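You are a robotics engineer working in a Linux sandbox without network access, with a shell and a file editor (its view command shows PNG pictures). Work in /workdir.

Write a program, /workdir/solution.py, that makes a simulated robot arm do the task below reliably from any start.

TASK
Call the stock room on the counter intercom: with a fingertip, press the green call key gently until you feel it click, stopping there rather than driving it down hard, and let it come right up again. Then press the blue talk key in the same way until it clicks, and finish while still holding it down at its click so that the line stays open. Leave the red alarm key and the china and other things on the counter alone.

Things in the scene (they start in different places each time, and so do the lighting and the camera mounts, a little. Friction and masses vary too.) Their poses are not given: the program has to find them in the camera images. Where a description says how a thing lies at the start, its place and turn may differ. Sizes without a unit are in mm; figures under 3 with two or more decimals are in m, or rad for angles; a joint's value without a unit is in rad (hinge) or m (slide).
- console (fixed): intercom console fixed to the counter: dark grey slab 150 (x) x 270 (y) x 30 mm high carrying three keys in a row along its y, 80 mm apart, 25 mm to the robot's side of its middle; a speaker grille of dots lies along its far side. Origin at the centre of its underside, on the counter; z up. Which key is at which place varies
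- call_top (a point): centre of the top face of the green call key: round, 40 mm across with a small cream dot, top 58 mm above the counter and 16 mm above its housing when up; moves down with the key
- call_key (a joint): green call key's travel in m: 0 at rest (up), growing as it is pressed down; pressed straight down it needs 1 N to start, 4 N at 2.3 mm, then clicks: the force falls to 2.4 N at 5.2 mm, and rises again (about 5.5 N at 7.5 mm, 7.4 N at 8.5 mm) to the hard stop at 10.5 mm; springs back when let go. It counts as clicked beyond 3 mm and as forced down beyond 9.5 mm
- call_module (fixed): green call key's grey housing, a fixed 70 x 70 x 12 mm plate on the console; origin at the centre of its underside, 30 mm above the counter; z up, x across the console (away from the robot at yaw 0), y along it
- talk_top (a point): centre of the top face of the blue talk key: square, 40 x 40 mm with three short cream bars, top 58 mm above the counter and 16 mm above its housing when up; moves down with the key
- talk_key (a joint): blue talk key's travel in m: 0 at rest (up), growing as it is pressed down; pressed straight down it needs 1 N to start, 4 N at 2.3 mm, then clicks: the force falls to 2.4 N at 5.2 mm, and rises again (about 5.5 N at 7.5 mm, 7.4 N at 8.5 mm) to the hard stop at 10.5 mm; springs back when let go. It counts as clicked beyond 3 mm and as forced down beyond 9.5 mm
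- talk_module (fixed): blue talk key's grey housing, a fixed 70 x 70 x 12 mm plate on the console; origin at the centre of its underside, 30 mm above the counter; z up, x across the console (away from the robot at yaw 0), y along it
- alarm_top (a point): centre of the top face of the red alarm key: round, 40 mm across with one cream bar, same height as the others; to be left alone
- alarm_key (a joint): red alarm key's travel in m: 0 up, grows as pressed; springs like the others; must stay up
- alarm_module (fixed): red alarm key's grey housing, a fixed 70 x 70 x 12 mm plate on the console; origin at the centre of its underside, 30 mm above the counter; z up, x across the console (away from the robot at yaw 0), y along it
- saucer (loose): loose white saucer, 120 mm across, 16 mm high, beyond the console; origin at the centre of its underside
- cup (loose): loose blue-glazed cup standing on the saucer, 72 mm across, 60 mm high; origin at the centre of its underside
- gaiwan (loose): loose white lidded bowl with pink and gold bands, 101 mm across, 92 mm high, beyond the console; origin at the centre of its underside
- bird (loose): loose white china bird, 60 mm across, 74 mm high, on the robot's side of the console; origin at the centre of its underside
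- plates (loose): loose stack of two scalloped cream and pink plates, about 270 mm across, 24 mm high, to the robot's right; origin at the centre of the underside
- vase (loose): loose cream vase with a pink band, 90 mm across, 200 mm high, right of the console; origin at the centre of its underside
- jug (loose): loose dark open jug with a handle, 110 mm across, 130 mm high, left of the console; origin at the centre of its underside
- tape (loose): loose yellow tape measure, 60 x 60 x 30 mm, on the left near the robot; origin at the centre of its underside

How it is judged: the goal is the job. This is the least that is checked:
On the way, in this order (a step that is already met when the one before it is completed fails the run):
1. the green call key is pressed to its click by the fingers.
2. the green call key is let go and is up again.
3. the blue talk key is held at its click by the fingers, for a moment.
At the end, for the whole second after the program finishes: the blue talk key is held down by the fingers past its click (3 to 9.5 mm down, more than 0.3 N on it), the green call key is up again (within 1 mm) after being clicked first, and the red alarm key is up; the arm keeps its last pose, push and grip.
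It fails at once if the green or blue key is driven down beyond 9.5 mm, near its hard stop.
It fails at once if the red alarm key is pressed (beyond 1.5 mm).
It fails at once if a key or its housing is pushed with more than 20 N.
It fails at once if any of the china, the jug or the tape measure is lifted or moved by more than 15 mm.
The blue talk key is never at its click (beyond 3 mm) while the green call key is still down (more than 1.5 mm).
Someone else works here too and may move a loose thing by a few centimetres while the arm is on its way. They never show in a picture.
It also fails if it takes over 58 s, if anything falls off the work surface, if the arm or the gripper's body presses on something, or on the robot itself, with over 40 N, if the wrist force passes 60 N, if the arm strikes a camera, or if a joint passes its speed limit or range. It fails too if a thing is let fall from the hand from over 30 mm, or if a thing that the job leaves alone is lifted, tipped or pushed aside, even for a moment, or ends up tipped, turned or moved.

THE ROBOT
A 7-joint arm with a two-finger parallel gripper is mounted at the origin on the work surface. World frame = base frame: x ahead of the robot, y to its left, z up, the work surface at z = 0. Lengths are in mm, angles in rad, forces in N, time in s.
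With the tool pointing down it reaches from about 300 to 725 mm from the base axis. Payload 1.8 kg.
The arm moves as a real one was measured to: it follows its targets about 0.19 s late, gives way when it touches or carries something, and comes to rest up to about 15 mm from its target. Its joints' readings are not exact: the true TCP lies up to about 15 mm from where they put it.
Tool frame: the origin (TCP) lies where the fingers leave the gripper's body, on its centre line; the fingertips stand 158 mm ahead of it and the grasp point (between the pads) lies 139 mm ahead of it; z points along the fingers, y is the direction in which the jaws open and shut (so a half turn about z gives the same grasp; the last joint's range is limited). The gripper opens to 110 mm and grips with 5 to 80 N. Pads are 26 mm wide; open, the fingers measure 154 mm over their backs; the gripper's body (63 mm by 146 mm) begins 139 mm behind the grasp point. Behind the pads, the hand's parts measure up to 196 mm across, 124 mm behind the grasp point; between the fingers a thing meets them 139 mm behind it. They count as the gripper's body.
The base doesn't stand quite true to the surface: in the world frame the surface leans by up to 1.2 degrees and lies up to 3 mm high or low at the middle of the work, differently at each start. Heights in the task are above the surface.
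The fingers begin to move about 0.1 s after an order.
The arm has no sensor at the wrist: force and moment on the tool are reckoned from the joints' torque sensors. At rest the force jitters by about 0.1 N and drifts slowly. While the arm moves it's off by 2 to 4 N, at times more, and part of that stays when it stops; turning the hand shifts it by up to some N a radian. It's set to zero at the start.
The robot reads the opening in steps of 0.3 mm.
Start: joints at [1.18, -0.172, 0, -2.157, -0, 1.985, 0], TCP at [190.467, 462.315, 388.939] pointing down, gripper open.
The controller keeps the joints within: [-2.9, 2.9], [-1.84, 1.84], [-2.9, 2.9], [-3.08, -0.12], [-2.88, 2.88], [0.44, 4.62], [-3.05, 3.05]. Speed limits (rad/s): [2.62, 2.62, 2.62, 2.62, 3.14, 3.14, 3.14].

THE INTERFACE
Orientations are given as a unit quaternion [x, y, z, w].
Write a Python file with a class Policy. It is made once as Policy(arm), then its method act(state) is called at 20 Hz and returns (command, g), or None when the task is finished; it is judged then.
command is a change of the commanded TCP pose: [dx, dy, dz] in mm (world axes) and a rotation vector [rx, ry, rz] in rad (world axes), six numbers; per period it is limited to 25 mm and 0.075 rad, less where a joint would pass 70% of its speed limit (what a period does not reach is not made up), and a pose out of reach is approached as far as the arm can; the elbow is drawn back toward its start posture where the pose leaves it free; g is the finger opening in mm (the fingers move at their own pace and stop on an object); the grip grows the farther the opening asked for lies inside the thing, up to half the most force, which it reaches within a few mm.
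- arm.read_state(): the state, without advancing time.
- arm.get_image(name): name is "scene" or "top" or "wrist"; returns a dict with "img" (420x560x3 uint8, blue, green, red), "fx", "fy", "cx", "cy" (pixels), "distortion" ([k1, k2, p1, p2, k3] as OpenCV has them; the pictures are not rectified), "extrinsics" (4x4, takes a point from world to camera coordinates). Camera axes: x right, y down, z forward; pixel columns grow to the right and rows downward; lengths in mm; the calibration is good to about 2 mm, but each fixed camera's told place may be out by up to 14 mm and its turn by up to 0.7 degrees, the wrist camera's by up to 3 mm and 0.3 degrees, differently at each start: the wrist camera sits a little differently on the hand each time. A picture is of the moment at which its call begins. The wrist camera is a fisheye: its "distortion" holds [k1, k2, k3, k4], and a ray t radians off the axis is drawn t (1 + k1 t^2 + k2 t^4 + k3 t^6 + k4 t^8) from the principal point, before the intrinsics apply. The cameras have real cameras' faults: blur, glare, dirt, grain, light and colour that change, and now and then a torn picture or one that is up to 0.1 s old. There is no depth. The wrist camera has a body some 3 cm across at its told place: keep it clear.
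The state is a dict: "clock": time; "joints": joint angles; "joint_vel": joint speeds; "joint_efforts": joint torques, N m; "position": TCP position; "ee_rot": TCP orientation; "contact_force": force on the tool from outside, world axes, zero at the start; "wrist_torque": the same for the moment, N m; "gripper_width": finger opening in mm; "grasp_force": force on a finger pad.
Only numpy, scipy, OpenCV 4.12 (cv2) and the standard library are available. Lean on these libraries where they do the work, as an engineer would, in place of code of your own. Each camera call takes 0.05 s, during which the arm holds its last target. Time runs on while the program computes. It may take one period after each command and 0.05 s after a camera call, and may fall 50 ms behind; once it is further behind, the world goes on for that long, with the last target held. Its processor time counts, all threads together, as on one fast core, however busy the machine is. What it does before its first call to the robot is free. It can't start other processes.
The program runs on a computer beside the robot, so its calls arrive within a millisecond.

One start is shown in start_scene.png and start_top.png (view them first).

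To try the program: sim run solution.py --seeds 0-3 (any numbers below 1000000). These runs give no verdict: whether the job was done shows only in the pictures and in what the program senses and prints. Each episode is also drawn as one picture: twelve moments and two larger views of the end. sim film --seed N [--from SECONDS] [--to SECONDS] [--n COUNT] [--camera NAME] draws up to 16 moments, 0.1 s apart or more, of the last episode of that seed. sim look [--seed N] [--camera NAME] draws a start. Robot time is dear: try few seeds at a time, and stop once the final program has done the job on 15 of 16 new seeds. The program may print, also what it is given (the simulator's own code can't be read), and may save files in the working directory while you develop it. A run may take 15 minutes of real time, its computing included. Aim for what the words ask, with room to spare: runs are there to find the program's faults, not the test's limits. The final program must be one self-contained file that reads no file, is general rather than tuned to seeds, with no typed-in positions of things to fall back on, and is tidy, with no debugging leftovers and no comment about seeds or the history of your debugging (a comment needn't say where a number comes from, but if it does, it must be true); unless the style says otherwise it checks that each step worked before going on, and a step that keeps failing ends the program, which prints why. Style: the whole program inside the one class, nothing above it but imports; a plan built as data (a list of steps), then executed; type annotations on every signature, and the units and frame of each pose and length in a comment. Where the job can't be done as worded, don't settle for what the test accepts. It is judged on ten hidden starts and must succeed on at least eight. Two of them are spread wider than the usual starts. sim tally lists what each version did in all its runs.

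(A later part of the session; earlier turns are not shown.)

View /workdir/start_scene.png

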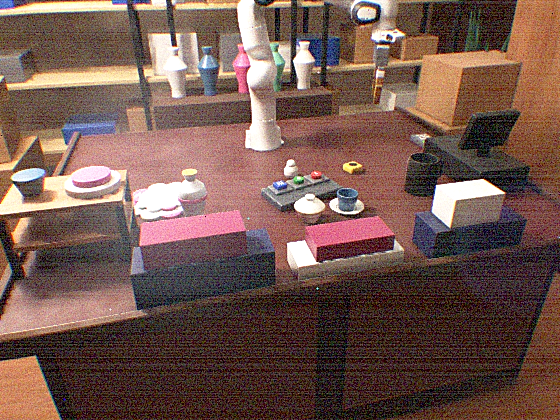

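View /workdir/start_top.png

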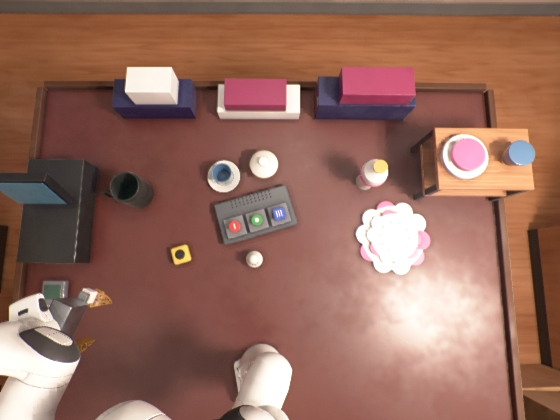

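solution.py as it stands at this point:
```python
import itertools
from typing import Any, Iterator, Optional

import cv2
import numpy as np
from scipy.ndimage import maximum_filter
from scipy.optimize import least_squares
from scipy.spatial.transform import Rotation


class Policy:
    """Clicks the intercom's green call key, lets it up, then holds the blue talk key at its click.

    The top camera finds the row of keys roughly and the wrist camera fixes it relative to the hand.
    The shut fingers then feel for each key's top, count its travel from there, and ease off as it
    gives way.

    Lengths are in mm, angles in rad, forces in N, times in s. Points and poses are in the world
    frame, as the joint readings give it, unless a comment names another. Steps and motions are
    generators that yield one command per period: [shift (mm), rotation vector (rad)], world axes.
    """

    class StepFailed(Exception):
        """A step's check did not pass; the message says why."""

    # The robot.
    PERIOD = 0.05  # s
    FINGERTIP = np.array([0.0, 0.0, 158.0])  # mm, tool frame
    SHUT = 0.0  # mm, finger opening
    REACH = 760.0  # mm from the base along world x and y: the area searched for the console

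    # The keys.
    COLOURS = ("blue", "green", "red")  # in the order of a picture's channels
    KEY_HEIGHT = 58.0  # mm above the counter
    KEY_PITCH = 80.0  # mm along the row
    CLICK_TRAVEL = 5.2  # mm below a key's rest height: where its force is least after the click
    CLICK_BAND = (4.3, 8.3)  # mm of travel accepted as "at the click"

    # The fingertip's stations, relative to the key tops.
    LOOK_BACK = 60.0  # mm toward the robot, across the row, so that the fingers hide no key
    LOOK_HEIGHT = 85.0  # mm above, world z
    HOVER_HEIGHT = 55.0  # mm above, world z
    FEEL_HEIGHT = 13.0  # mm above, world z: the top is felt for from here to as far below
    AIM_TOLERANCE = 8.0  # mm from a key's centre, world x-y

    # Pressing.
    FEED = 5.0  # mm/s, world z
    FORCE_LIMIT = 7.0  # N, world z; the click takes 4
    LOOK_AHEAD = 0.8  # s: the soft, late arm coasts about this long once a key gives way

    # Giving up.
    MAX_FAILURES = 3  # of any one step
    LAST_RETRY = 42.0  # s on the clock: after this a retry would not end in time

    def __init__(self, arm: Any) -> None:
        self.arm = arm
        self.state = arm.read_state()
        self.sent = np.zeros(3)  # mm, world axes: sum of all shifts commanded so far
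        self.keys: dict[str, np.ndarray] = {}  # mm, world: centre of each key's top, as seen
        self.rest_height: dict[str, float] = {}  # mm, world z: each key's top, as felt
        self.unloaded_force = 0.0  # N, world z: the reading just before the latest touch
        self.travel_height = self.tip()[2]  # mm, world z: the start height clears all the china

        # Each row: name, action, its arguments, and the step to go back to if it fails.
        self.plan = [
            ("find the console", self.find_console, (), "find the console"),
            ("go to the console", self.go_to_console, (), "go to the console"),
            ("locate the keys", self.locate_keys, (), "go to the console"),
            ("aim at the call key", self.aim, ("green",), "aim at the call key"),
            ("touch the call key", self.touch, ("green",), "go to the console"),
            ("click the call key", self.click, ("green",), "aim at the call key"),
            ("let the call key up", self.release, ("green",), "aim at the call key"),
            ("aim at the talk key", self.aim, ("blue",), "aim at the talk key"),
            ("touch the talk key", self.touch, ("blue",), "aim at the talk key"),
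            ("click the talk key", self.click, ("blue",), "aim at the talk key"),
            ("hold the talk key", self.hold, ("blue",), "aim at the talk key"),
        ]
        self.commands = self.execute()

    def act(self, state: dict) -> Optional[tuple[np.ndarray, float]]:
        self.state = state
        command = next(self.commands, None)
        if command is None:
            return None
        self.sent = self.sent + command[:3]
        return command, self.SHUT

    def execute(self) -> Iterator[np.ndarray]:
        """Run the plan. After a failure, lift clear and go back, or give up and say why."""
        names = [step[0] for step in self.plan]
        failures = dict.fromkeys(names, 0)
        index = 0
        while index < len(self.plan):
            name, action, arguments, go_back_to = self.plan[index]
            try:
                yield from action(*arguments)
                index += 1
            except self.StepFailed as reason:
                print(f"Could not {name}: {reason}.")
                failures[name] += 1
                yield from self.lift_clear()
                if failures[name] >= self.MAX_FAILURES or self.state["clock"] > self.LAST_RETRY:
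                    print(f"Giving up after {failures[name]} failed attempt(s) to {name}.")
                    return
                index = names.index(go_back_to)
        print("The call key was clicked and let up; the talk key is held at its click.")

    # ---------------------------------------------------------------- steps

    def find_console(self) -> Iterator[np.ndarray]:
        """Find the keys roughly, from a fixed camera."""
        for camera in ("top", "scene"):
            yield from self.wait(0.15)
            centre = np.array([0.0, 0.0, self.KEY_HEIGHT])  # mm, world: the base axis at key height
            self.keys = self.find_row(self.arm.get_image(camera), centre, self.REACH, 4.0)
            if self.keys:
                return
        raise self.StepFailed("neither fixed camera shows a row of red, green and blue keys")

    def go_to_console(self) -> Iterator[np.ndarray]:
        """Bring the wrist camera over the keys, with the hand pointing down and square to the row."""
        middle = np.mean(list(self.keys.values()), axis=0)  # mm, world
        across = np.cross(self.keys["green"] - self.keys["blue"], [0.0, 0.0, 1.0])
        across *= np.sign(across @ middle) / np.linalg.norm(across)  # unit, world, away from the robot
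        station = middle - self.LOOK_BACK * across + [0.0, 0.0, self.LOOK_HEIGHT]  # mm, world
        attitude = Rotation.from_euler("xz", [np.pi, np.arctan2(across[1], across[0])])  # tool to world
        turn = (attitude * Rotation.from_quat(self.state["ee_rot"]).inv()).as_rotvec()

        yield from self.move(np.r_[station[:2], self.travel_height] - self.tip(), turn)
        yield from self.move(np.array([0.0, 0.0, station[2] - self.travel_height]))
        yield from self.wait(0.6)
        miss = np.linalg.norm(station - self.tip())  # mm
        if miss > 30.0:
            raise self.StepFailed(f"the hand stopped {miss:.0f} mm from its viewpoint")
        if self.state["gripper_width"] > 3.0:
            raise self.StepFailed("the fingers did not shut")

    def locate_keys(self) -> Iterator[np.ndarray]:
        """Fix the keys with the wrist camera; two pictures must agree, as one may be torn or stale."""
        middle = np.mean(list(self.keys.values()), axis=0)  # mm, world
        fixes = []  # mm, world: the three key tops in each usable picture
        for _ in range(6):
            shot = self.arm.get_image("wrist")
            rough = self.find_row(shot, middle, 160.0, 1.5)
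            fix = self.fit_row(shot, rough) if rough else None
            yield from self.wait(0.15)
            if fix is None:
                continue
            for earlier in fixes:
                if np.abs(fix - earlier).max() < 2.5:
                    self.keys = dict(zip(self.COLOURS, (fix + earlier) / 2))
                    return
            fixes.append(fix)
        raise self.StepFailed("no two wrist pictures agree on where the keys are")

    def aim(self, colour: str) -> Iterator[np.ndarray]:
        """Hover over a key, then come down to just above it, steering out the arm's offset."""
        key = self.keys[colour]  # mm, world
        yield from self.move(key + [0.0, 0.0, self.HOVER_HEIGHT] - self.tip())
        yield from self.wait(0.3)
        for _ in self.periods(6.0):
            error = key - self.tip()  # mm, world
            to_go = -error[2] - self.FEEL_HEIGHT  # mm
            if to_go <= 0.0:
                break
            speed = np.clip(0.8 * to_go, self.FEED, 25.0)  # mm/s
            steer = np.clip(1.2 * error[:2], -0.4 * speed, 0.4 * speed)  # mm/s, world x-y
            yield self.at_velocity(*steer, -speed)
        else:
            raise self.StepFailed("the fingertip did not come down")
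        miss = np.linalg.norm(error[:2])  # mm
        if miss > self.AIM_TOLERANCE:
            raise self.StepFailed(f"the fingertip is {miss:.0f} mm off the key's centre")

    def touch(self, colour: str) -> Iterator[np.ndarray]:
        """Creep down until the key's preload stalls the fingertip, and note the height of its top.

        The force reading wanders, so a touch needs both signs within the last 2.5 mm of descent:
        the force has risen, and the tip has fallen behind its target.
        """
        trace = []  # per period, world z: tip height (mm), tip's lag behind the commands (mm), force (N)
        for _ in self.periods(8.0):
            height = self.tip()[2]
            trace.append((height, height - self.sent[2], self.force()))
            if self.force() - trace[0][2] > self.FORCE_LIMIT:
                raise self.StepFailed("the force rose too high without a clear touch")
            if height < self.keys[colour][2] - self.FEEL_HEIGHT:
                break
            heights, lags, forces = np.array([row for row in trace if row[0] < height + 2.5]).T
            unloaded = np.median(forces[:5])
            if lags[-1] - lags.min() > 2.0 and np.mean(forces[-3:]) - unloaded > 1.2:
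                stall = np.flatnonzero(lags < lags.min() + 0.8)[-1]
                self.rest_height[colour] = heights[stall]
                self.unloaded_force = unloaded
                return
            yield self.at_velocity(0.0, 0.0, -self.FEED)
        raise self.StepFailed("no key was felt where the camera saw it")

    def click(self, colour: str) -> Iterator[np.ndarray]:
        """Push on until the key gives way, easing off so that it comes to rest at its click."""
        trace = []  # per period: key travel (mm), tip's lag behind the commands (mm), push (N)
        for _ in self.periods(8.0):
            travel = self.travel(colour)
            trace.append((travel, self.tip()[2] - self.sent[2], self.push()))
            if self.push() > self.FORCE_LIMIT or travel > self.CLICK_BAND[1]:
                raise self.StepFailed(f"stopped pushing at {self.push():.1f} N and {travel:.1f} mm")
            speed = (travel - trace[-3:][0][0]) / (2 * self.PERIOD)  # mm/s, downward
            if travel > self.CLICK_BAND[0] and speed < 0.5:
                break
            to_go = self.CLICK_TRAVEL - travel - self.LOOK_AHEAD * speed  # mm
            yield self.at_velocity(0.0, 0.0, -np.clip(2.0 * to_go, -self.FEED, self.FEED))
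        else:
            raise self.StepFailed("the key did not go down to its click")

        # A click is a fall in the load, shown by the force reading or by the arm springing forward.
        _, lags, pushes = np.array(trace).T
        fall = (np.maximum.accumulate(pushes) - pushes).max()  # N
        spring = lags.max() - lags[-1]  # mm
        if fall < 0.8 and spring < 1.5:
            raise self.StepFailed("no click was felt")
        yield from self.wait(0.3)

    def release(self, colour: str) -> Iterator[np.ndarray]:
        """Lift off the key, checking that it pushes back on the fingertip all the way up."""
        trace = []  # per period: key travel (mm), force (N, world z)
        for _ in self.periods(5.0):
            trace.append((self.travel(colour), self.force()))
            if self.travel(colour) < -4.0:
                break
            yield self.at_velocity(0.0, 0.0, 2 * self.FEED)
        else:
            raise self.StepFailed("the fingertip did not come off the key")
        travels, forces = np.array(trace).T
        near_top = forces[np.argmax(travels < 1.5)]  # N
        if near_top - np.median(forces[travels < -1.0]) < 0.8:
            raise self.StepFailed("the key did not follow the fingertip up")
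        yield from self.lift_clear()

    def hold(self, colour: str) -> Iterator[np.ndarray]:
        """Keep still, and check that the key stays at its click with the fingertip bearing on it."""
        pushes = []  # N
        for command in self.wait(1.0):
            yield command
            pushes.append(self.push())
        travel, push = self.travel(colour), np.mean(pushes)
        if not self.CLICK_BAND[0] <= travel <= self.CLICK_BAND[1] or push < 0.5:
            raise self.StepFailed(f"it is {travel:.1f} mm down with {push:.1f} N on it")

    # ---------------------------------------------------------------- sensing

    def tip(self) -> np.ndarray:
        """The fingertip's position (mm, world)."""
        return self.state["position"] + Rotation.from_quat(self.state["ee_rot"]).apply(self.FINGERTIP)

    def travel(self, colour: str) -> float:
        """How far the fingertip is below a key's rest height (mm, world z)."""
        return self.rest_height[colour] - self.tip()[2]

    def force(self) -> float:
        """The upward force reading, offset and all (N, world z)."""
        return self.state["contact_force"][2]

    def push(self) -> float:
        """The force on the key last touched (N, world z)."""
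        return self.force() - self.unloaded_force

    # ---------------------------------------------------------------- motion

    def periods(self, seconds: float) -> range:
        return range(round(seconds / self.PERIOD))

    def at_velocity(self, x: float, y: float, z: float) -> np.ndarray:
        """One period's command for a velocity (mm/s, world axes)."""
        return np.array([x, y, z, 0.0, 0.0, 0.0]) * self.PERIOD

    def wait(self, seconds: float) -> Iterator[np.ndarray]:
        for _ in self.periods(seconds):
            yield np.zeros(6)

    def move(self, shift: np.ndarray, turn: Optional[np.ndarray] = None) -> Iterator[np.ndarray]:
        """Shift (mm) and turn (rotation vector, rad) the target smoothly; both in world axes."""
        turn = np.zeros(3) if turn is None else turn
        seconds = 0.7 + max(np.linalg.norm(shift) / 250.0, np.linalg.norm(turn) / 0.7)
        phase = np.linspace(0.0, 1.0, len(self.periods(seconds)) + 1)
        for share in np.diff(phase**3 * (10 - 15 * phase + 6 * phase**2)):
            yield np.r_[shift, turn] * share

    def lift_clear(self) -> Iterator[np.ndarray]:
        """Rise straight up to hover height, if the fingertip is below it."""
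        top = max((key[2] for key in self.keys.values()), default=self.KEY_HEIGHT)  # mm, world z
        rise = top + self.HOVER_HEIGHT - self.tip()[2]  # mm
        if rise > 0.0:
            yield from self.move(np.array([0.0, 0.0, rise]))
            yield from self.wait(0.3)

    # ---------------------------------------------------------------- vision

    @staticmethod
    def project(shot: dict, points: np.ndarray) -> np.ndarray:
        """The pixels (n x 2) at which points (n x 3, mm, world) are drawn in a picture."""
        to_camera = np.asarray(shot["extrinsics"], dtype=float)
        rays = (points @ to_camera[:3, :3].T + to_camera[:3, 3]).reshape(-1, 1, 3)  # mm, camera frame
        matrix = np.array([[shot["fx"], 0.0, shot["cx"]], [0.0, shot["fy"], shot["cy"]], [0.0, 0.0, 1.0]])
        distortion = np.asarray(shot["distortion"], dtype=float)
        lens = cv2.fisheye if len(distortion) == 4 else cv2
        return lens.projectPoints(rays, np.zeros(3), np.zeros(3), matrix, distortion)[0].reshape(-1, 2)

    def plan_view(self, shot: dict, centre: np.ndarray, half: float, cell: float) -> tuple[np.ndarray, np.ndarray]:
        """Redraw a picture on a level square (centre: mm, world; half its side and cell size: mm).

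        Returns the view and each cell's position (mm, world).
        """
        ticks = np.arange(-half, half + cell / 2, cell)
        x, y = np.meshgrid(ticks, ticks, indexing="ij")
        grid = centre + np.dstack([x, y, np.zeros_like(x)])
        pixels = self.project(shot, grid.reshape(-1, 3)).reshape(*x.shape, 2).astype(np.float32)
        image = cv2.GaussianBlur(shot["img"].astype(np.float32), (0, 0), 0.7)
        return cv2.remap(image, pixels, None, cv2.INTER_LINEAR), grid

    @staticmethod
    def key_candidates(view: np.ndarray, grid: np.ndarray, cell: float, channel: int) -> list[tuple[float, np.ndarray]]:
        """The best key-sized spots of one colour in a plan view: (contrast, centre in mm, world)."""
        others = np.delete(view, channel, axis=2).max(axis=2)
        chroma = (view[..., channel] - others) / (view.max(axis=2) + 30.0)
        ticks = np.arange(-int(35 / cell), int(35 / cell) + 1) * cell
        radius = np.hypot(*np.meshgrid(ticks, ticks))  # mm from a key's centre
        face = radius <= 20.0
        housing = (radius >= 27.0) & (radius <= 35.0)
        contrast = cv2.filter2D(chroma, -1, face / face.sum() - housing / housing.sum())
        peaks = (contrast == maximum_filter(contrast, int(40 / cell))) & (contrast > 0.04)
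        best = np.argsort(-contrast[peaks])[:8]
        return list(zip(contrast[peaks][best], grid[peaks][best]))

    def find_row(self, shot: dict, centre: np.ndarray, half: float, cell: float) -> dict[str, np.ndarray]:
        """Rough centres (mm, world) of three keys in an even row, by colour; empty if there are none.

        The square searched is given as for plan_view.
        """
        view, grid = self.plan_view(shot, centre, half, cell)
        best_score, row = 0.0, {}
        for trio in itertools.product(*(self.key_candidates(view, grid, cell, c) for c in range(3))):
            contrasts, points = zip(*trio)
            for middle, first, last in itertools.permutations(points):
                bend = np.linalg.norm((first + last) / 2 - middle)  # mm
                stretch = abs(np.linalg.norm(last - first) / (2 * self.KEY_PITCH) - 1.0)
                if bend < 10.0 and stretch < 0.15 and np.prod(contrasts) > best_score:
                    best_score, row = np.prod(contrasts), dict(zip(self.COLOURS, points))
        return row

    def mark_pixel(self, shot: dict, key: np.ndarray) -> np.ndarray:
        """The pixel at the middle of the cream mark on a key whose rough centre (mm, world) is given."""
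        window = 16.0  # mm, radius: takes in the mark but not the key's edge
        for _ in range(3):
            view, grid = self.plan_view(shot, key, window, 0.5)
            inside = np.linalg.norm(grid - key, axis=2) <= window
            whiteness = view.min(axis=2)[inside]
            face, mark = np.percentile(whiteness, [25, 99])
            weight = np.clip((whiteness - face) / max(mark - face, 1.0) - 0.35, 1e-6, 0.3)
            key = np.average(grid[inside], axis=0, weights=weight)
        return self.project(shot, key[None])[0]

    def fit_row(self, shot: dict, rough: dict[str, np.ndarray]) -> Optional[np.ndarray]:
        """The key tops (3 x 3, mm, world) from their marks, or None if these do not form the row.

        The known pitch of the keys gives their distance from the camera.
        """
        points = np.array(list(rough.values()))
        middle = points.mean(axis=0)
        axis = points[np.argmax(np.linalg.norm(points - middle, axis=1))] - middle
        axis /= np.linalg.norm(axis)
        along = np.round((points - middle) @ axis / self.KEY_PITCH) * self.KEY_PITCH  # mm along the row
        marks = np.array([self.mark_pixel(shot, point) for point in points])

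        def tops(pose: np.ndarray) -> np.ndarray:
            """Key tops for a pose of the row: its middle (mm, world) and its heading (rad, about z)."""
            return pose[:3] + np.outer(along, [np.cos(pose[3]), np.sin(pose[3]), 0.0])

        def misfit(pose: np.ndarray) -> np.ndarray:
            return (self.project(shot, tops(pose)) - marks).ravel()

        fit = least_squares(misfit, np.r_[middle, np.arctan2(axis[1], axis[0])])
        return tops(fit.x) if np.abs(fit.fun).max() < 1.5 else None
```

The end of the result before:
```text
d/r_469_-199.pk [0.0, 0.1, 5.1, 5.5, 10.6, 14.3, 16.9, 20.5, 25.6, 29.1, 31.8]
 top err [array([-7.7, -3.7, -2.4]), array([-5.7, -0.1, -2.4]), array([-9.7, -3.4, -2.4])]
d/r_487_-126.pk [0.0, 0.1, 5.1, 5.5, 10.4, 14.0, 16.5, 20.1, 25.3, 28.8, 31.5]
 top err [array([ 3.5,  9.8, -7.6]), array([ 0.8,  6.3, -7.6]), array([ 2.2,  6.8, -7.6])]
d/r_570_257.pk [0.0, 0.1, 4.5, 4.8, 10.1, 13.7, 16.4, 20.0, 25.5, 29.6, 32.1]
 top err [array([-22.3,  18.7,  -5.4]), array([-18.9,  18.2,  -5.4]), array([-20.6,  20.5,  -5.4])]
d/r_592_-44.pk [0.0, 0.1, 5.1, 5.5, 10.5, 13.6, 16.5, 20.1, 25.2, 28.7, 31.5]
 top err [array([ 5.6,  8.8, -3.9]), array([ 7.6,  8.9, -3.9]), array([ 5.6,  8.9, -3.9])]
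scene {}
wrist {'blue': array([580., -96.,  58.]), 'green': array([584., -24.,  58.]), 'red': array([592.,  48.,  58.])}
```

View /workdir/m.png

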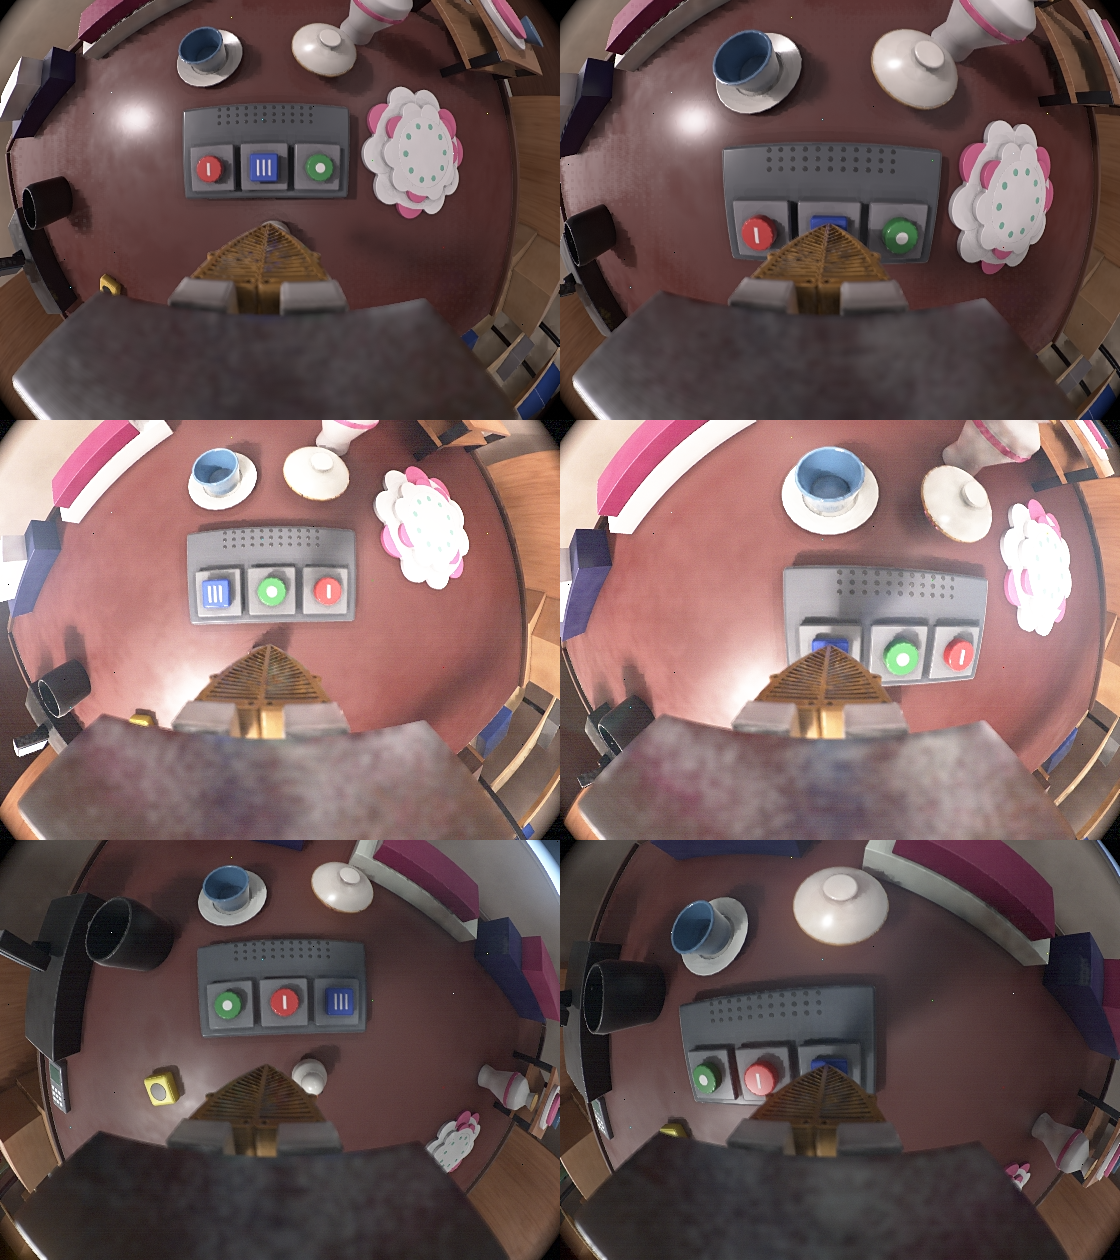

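```bash
cd /workdir; python3 - <<'E'
import pickle,glob,numpy as np
for f in glob.glob('d/r_*.pk'):
    log=pickle.load(open(f,'rb'))[0]
    for k in('call','talk'):
        L=[l for l in log if l[0]==f'aim at the {k} key']; z=np.array([l[2][2] for l in L]); F=np.array([l[4][2] for l in L])
        F=F[z<z[-1]+15]; print(f,k,round((F-F[0]).max(),1))
s=open('solution.py').read()
def rep(a,b):
    global s
    assert s.count(a)==1,a
    s=s.replace(a,b)
rep('''    LOOK_BACK = 60.0  # mm toward the robot, across the row, so that the fingers hide no key
''','''    LOOK_BACKS = (60.0, 110.0, 85.0)  # mm toward the robot, across the row; the next is tried on a retry
''')
rep('''        self.travel_height =''','''        self.look_backs = itertools.cycle(self.LOOK_BACKS)
        self.travel_height =''')
rep("self.LOOK_BACK * across","next(self.look_backs) * across")
rep('''        """Bring the wrist camera over the keys, with the hand pointing down and square to the row."""
''','''        """Bring the wrist camera over the keys, with the hand pointing down and square to the row.

        Each visit takes another viewpoint, so that glare does not fall on the same key again.
        """
''')
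rep('''        """Find the keys roughly, from a fixed camera."""
        for camera in ("top", "scene"):
            yield from self.wait(0.15)
            centre = np.array([0.0, 0.0, self.KEY_HEIGHT])  # mm, world: the base axis at key height
            self.keys = self.find_row(self.arm.get_image(camera), centre, self.REACH, 4.0)
            if self.keys:
                return
        raise self.StepFailed("neither fixed camera shows a row of red, green and blue keys")
''','''        """Find the keys roughly. If no camera shows them, swing the hand toward the front for a retry."""
        centre = np.array([0.0, 0.0, self.KEY_HEIGHT])  # mm, world: the base axis at key height
        for camera in ("top", "top", "wrist"):
            yield from self.wait(0.15)
            self.keys = self.find_row(self.arm.get_image(camera), centre, self.REACH, 4.0)
            if self.keys:
                return
        tip = self.tip()  # mm, world
        turn = np.array([0.0, 0.0, -np.clip(np.arctan2(tip[1], tip[0]), -0.6, 0.6)])  # rad, world axes
        yield from self.move(Rotation.from_rotvec(turn).apply(tip) - tip, turn)
        yield from self.wait(0.4)
        raise self.StepFailed("no camera shows a row of red, green and blue keys")
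''')
rep('''        yield from self.wait(0.3)
        for _ in self.periods(6.0):
''','''        yield from self.wait(0.3)
        free_force = self.force()  # N, world z
        for _ in self.periods(6.0):
''')
rep('''                break
            speed = np.clip(0.8''','''                break
            if to_go > 15.0:  # the reading shifts with joint friction as the descent gets under way
                free_force = self.force()
            elif self.force() - free_force > self.CLICK_FORCE:
                raise self.StepFailed("the fingertip met something above the key")
            speed = np.clip(0.8''')
rep('''    CLICK_TRAVEL =''','''    CLICK_FORCE = 4.0  # N: the peak before a key gives way
    CLICK_TRAVEL =''')
rep("# N, world z; the click takes 4","# N, world z")
open('solution.py','w').write(s)
E
cat solution.py wrap.txt > dev.py
cat dev.py > fault.py; cat >> fault.py <<'E'
_g=_Spy.get_image
def gi(s,n):
    d=_g(s,n)
    if n=='top' or len(s.im)<=3 or 7<=len(s.im)<=12: d=dict(d,img=np.full_like(d['img'],128))
    return d
_Spy.get_image=gi
_h=_Base.hold; _n=[0]
def h(s,c):
    yield from _h(s,c); _n[0]+=1
    if _n[0]==1: raise s.StepFailed('injected')
_Base.hold=h; _Base.LAST_RETRY=50
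E
cat dev.py > fault2.py; cat >> fault2.py <<'E'
_h=_Base.click; _n=[0]
def h(s,c):
    yield from _h(s,c); _n[0]+=1
    if _n[0]==2: raise s.StepFailed('injected')
_Base.click=h
E
sed -i '/^_Base.hold=h/d' fault.py
sim run fault.py --seeds 4; sim run fault2.py --seeds 5
```

```text
d/r_570_257.pk call 0.9
d/r_570_257.pk talk 0.1
d/r_592_-44.pk call 0.3
d/r_592_-44.pk talk 1.8
d/r_469_-199.pk call 0.1
d/r_469_-199.pk talk 0.5
d/r_487_-126.pk call 1.2
d/r_487_-126.pk talk 0.3
seed 4: ran (39.13 s, 0.17 s of it while the program computed)
  peaks (forces smoothed over 0.04 s; joint_speed as a share of its limit): {'wrist_N': 4.52, 'joint_speed': 0.23}
  printed:
    Could not find the console: no camera shows a row of red, green and blue keys.
    Could not locate the keys: no two wrist pictures agree on where the keys are.
    The call key was clicked and let up; the talk key is held at its click.
    524_190 green xy [0.1 0.3] dz 0.2 x0 0.3 max 5.1 end 5.1 Fpk 4.3 fall 1.3 spring 4.2 Fend 3.1
    524_190 blue xy [0.1 0.1] dz 0.7 x0 0.3 max 4.8 end 4.8 Fpk 4.2 fall 1.7 spring 3.5 Fend 2.6
    release 4.5 pics 14
seed 4 drawn, picture: /workdir/pics/film_8_4.png
1 run
seed 5: ran (44.62 s, 0.22 s of it while the program computed)
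  peaks (forces smoothed over 0.04 s; joint_speed as a share of its limit): {'wrist_N': 4.72, 'joint_speed': 0.17}
  printed:
    Could not click the talk key: injected.
    The call key was clicked and let up; the talk key is held at its click.
    511_164 green xy [0.  0.9] dz -0.5 x0 0.3 max 5.0 end 5.0 Fpk 4.4 fall 2.1 spring 3.9 Fend 2.6
    511_164 blue xy [1.7 1.2] dz 0.9 x0 0.4 max 5.2 end 5.2 Fpk 5.1 fall 7.2 spring 4.2 Fend 3.4
    release 4.2 pics 5
seed 5 drawn, picture: /workdir/pics/film_9_5.png
1 run
```

```bash
cd /workdir; python3 - <<'E'
s=open('solution.py').read()
a='''        print("The call key was clicked and let up; the talk key is held at its click.")
'''
assert a in s
s=s.replace(a,'''        print(
            "The call key was clicked and let up; the talk key is held at its click, "
            f"{self.travel('blue'):.1f} mm down with {self.push():.1f} N."
        )
''')
open('solution.py','w').write(s)
E
awk 'length>120' solution.py; sim run solution.py --seeds 100-103;  sim run solution.py --seeds 104-107
```

```text
seed 100: ran (33.78 s, 0.13 s of it while the program computed)
  peaks (forces smoothed over 0.04 s; joint_speed as a share of its limit): {'wrist_N': 4.54, 'joint_speed': 0.22}
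  printed:
    The call key was clicked and let up; the talk key is held at its click, 5.2 mm down with 1.8 N.
seed 101: ran (32.72 s, 0.17 s of it while the program computed)
  peaks (forces smoothed over 0.04 s; joint_speed as a share of its limit): {'wrist_N': 4.86, 'joint_speed': 0.22}
  printed:
    The call key was clicked and let up; the talk key is held at its click, 4.7 mm down with 2.2 N.
seed 102: ran (31.62 s, 0.17 s of it while the program computed)
  peaks (forces smoothed over 0.04 s; joint_speed as a share of its limit): {'wrist_N': 4.71, 'joint_speed': 0.18}
  printed:
    The call key was clicked and let up; the talk key is held at its click, 4.7 mm down with 2.6 N.
seed 103: ran (34.15 s, 0.15 s of it while the program computed)
  peaks (forces smoothed over 0.04 s; joint_speed as a share of its limit): {'wrist_N': 4.55, 'joint_speed': 0.21}
  printed:
    The call key was clicked and let up; the talk key is held at its click, 5.3 mm down with 2.8 N.
seed 100 drawn, picture: /workdir/pics/film_13_100.png
seed 101 drawn, picture: /workdir/pics/film_13_101.png
seed 102 drawn, picture: /workdir/pics/film_13_102.png
seed 103 drawn, picture: /workdir/pics/film_13_103.png
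4 run
seed 104: ran (33.31 s, 0.16 s of it while the program computed)
  peaks (forces smoothed over 0.04 s; joint_speed as a share of its limit): {'wrist_N': 4.75, 'joint_speed': 0.19}
  printed:
    The call key was clicked and let up; the talk key is held at its click, 4.9 mm down with 2.7 N.
seed 105: ran (33.95 s, 0.15 s of it while the program computed)
  peaks (forces smoothed over 0.04 s; joint_speed as a share of its limit): {'wrist_N': 4.75, 'joint_speed': 0.15}
  printed:
    The call key was clicked and let up; the talk key is held at its click, 5.2 mm down with 1.9 N.
seed 106: ran (36.06 s, 0.16 s of it while the program computed)
  peaks (forces smoothed over 0.04 s; joint_speed as a share of its limit): {'wrist_N': 4.72, 'joint_speed': 0.24}
  printed:
    The call key was clicked and let up; the talk key is held at its click, 5.1 mm down with 2.7 N.
seed 107: ran (33.66 s, 0.16 s of it while the program computed)
  peaks (forces smoothed over 0.04 s; joint_speed as a share of its limit): {'wrist_N': 4.62, 'joint_speed': 0.19}
  printed:
    The call key was clicked and let up; the talk key is held at its click, 5.3 mm down with 2.8 N.
seed 104 drawn, picture: /workdir/pics/film_17_104.png
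seed 105 drawn, picture: /workdir/pics/film_17_105.png
seed 106 drawn, picture: /workdir/pics/film_17_106.png
seed 107 drawn, picture: /workdir/pics/film_17_107.png
4 run
```

```bash
cd /workdir; sim run solution.py --seeds 108-111;  sim run solution.py --seeds 112-115; sim tally; python3 -c "
import cv2,glob,numpy as np
T=[]
for s in range(100,116):
    i=cv2.imread(glob.glob(f'pics/film_*_{s}.png')[0])[675:]; t=cv2.resize(i,(800,300),interpolation=cv2.INTER_AREA); cv2.putText(t,str(s),(5,40),0,.8,(0,255,255),2); T.append(t)
for k in(0,1): cv2.imwrite(f'e{k}.png',np.vstack([np.hstack(T[8*k+j:8*k+j+2]) for j in range(0,8,2)]))"
```

View /workdir/e0.png

View /workdir/e1.png

```text
seed 108: ran (32.62 s, 0.17 s of it while the program computed)
  peaks (forces smoothed over 0.04 s; joint_speed as a share of its limit): {'wrist_N': 4.42, 'joint_speed': 0.24}
  printed:
    The call key was clicked and let up; the talk key is held at its click, 4.9 mm down with 2.9 N.
seed 109: ran (32.61 s, 0.16 s of it while the program computed)
  peaks (forces smoothed over 0.04 s; joint_speed as a share of its limit): {'wrist_N': 4.85, 'joint_speed': 0.2}
  printed:
    The call key was clicked and let up; the talk key is held at its click, 4.6 mm down with 2.5 N.
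seed 110: ran (34.19 s, 0.14 s of it while the program computed)
  peaks (forces smoothed over 0.04 s; joint_speed as a share of its limit): {'wrist_N': 4.73, 'joint_speed': 0.19}
  printed:
    The call key was clicked and let up; the talk key is held at its click, 5.3 mm down with 2.2 N.
seed 111: ran (33.87 s, 0.17 s of it while the program computed)
  peaks (forces smoothed over 0.04 s; joint_speed as a share of its limit): {'wrist_N': 4.55, 'joint_speed': 0.23}
  printed:
    The call key was clicked and let up; the talk key is held at its click, 5.1 mm down with 3.1 N.
seed 108 drawn, picture: /workdir/pics/film_21_108.png
seed 109 drawn, picture: /workdir/pics/film_21_109.png
seed 110 drawn, picture: /workdir/pics/film_21_110.png
seed 111 drawn, picture: /workdir/pics/film_21_111.png
4 run
seed 112: ran (33.07 s, 0.17 s of it while the program computed)
  peaks (forces smoothed over 0.04 s; joint_speed as a share of its limit): {'wrist_N': 4.58, 'joint_speed': 0.19}
  printed:
    The call key was clicked and let up; the talk key is held at its click, 5.0 mm down with 2.5 N.
seed 113: ran (33.32 s, 0.17 s of it while the program computed)
  peaks (forces smoothed over 0.04 s; joint_speed as a share of its limit): {'wrist_N': 4.82, 'joint_speed': 0.23}
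  printed:
    The call key was clicked and let up; the talk key is held at its click, 4.6 mm down with 2.3 N.
seed 114: ran (33.82 s, 0.17 s of it while the program computed)
  peaks (forces smoothed over 0.04 s; joint_speed as a share of its limit): {'wrist_N': 4.5, 'joint_speed': 0.23}
  printed:
    The call key was clicked and let up; the talk key is held at its click, 5.3 mm down with 2.0 N.
seed 115: ran (32.18 s, 0.18 s of it while the program computed)
  peaks (forces smoothed over 0.04 s; joint_speed as a share of its limit): {'wrist_N': 4.71, 'joint_speed': 0.18}
  printed:
    The call key was clicked and let up; the talk key is held at its click, 5.2 mm down with 2.3 N.
seed 112 drawn, picture: /workdir/pics/film_25_112.png
seed 113 drawn, picture: /workdir/pics/film_25_113.png
seed 114 drawn, picture: /workdir/pics/film_25_114.png
seed 115 drawn, picture: /workdir/pics/film_25_115.png
4 run
version 1, ex1.py: 1 runs, on seeds 2; peak wrist force 1 N, highest fall 0 mm, largest shift of a thing to be left alone 0 mm
version 2, ex2.py: 1 runs, on seeds 3; peak wrist force 40 N, highest fall 0 mm, largest shift of a thing to be left alone 0 mm
version 3, ex2.py: 1 runs, on seeds 3; peak wrist force 4 N, highest fall 0 mm, largest shift of a thing to be left alone 0 mm
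version 4, dev.py: 4 runs, on seeds 0-3; peak wrist force 5 N, highest fall 0 mm, largest shift of a thing to be left alone 0 mm
version 5, fault.py: 1 runs, on seeds 4; peak wrist force 4 N, highest fall 0 mm, largest shift of a thing to be left alone 0 mm
version 6, fault2.py: 1 runs, on seeds 5; peak wrist force 5 N, highest fall 0 mm, largest shift of a thing to be left alone 0 mm
version 7, solution.py as it stands: 16 runs, on seeds 100-115; peak wrist force 5 N, highest fall 0 mm, largest shift of a thing to be left alone 0 mm
```

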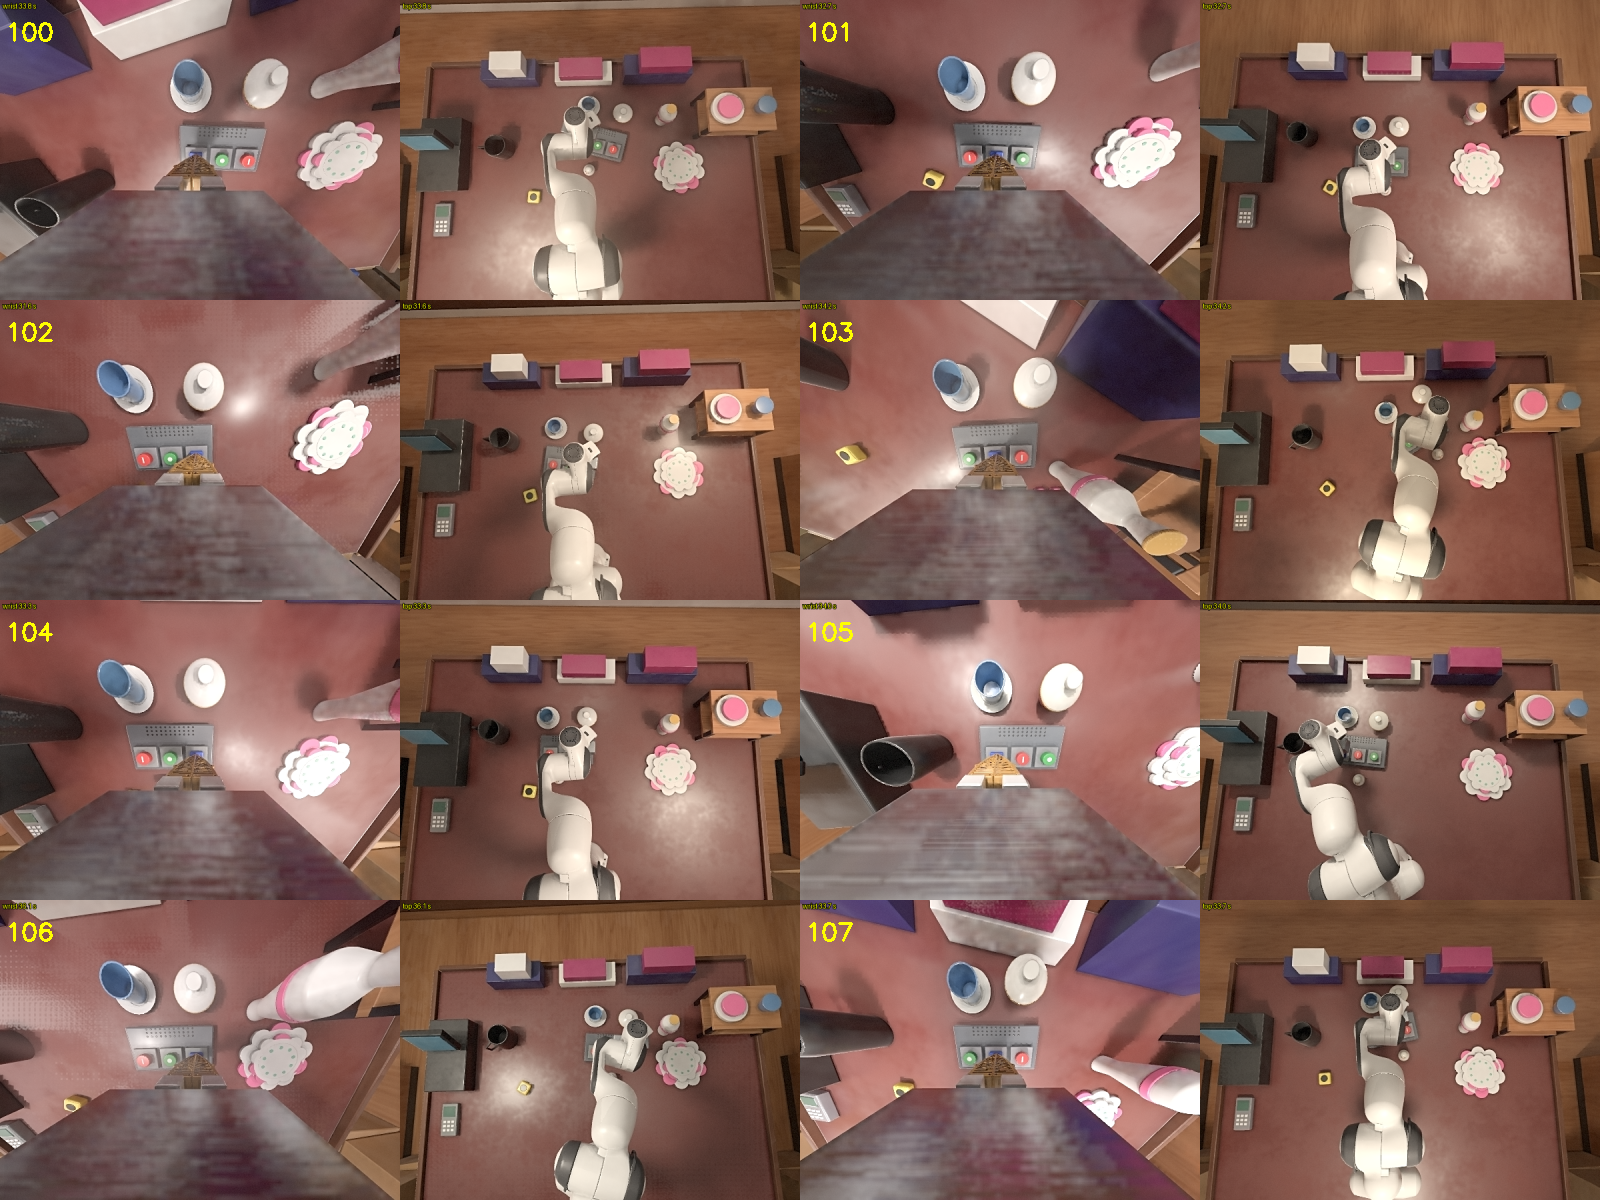

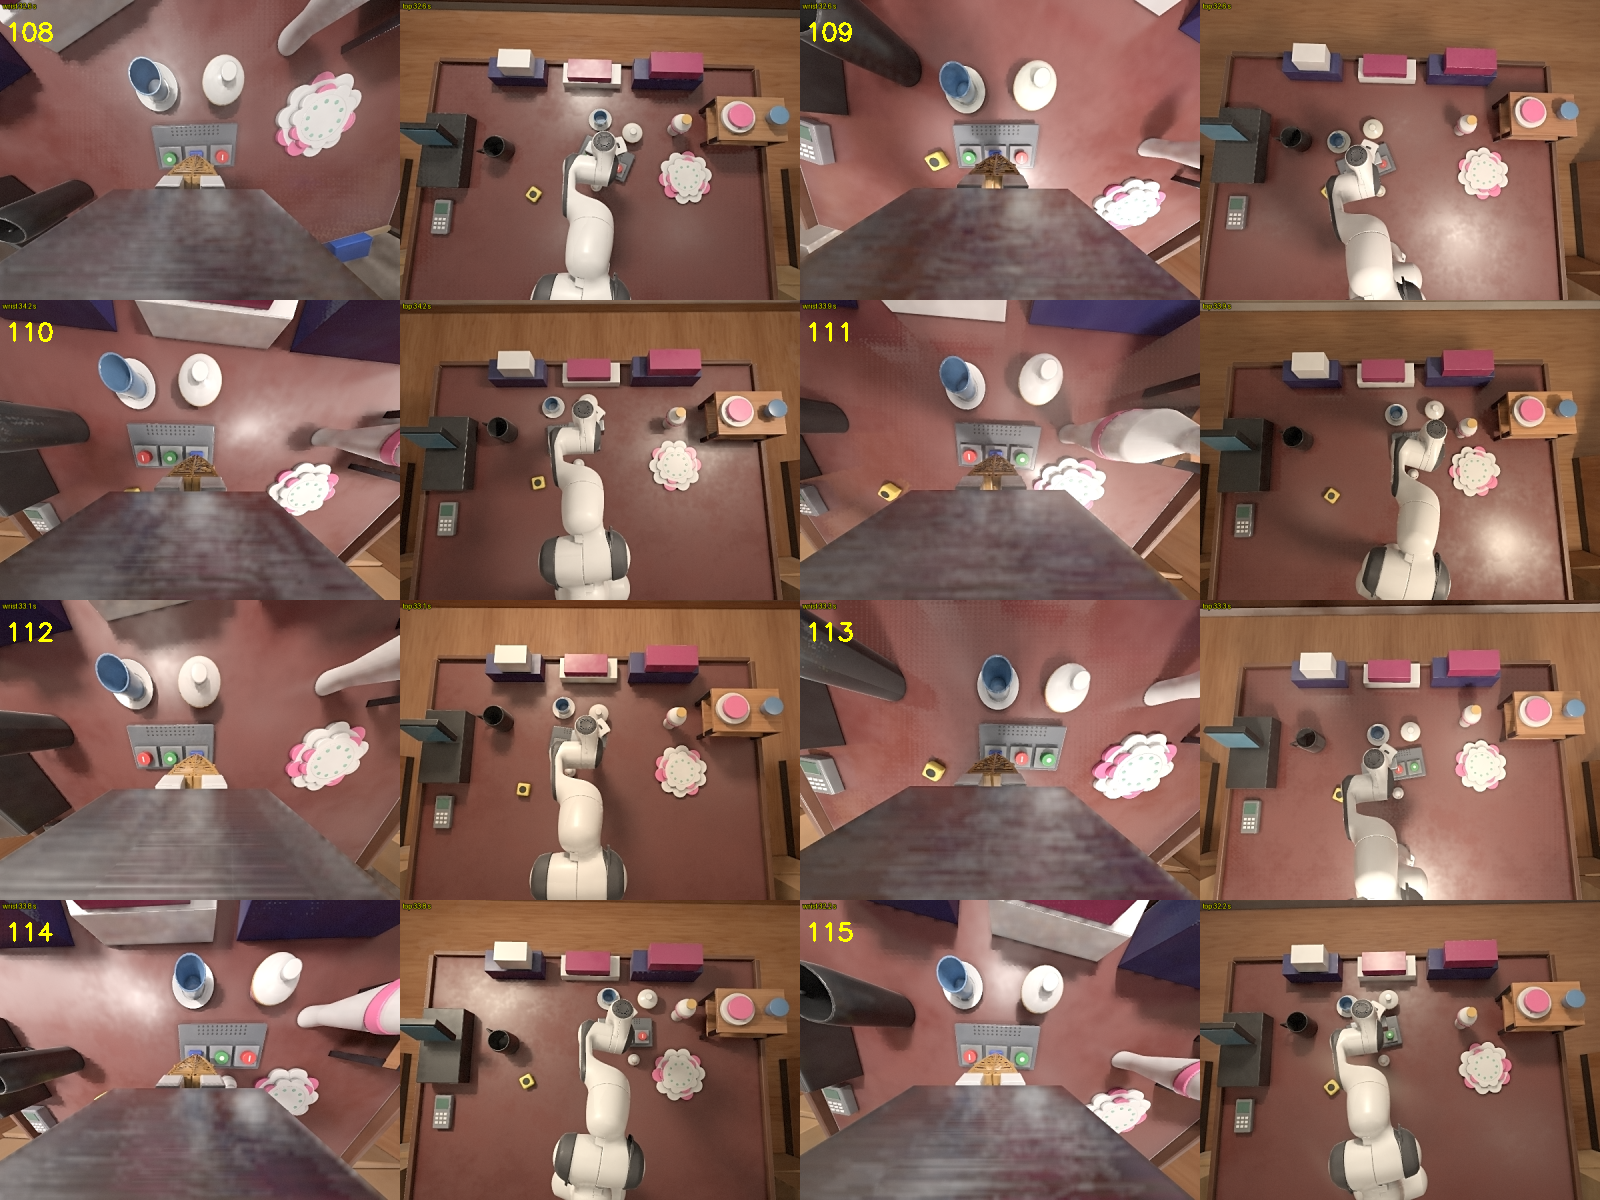

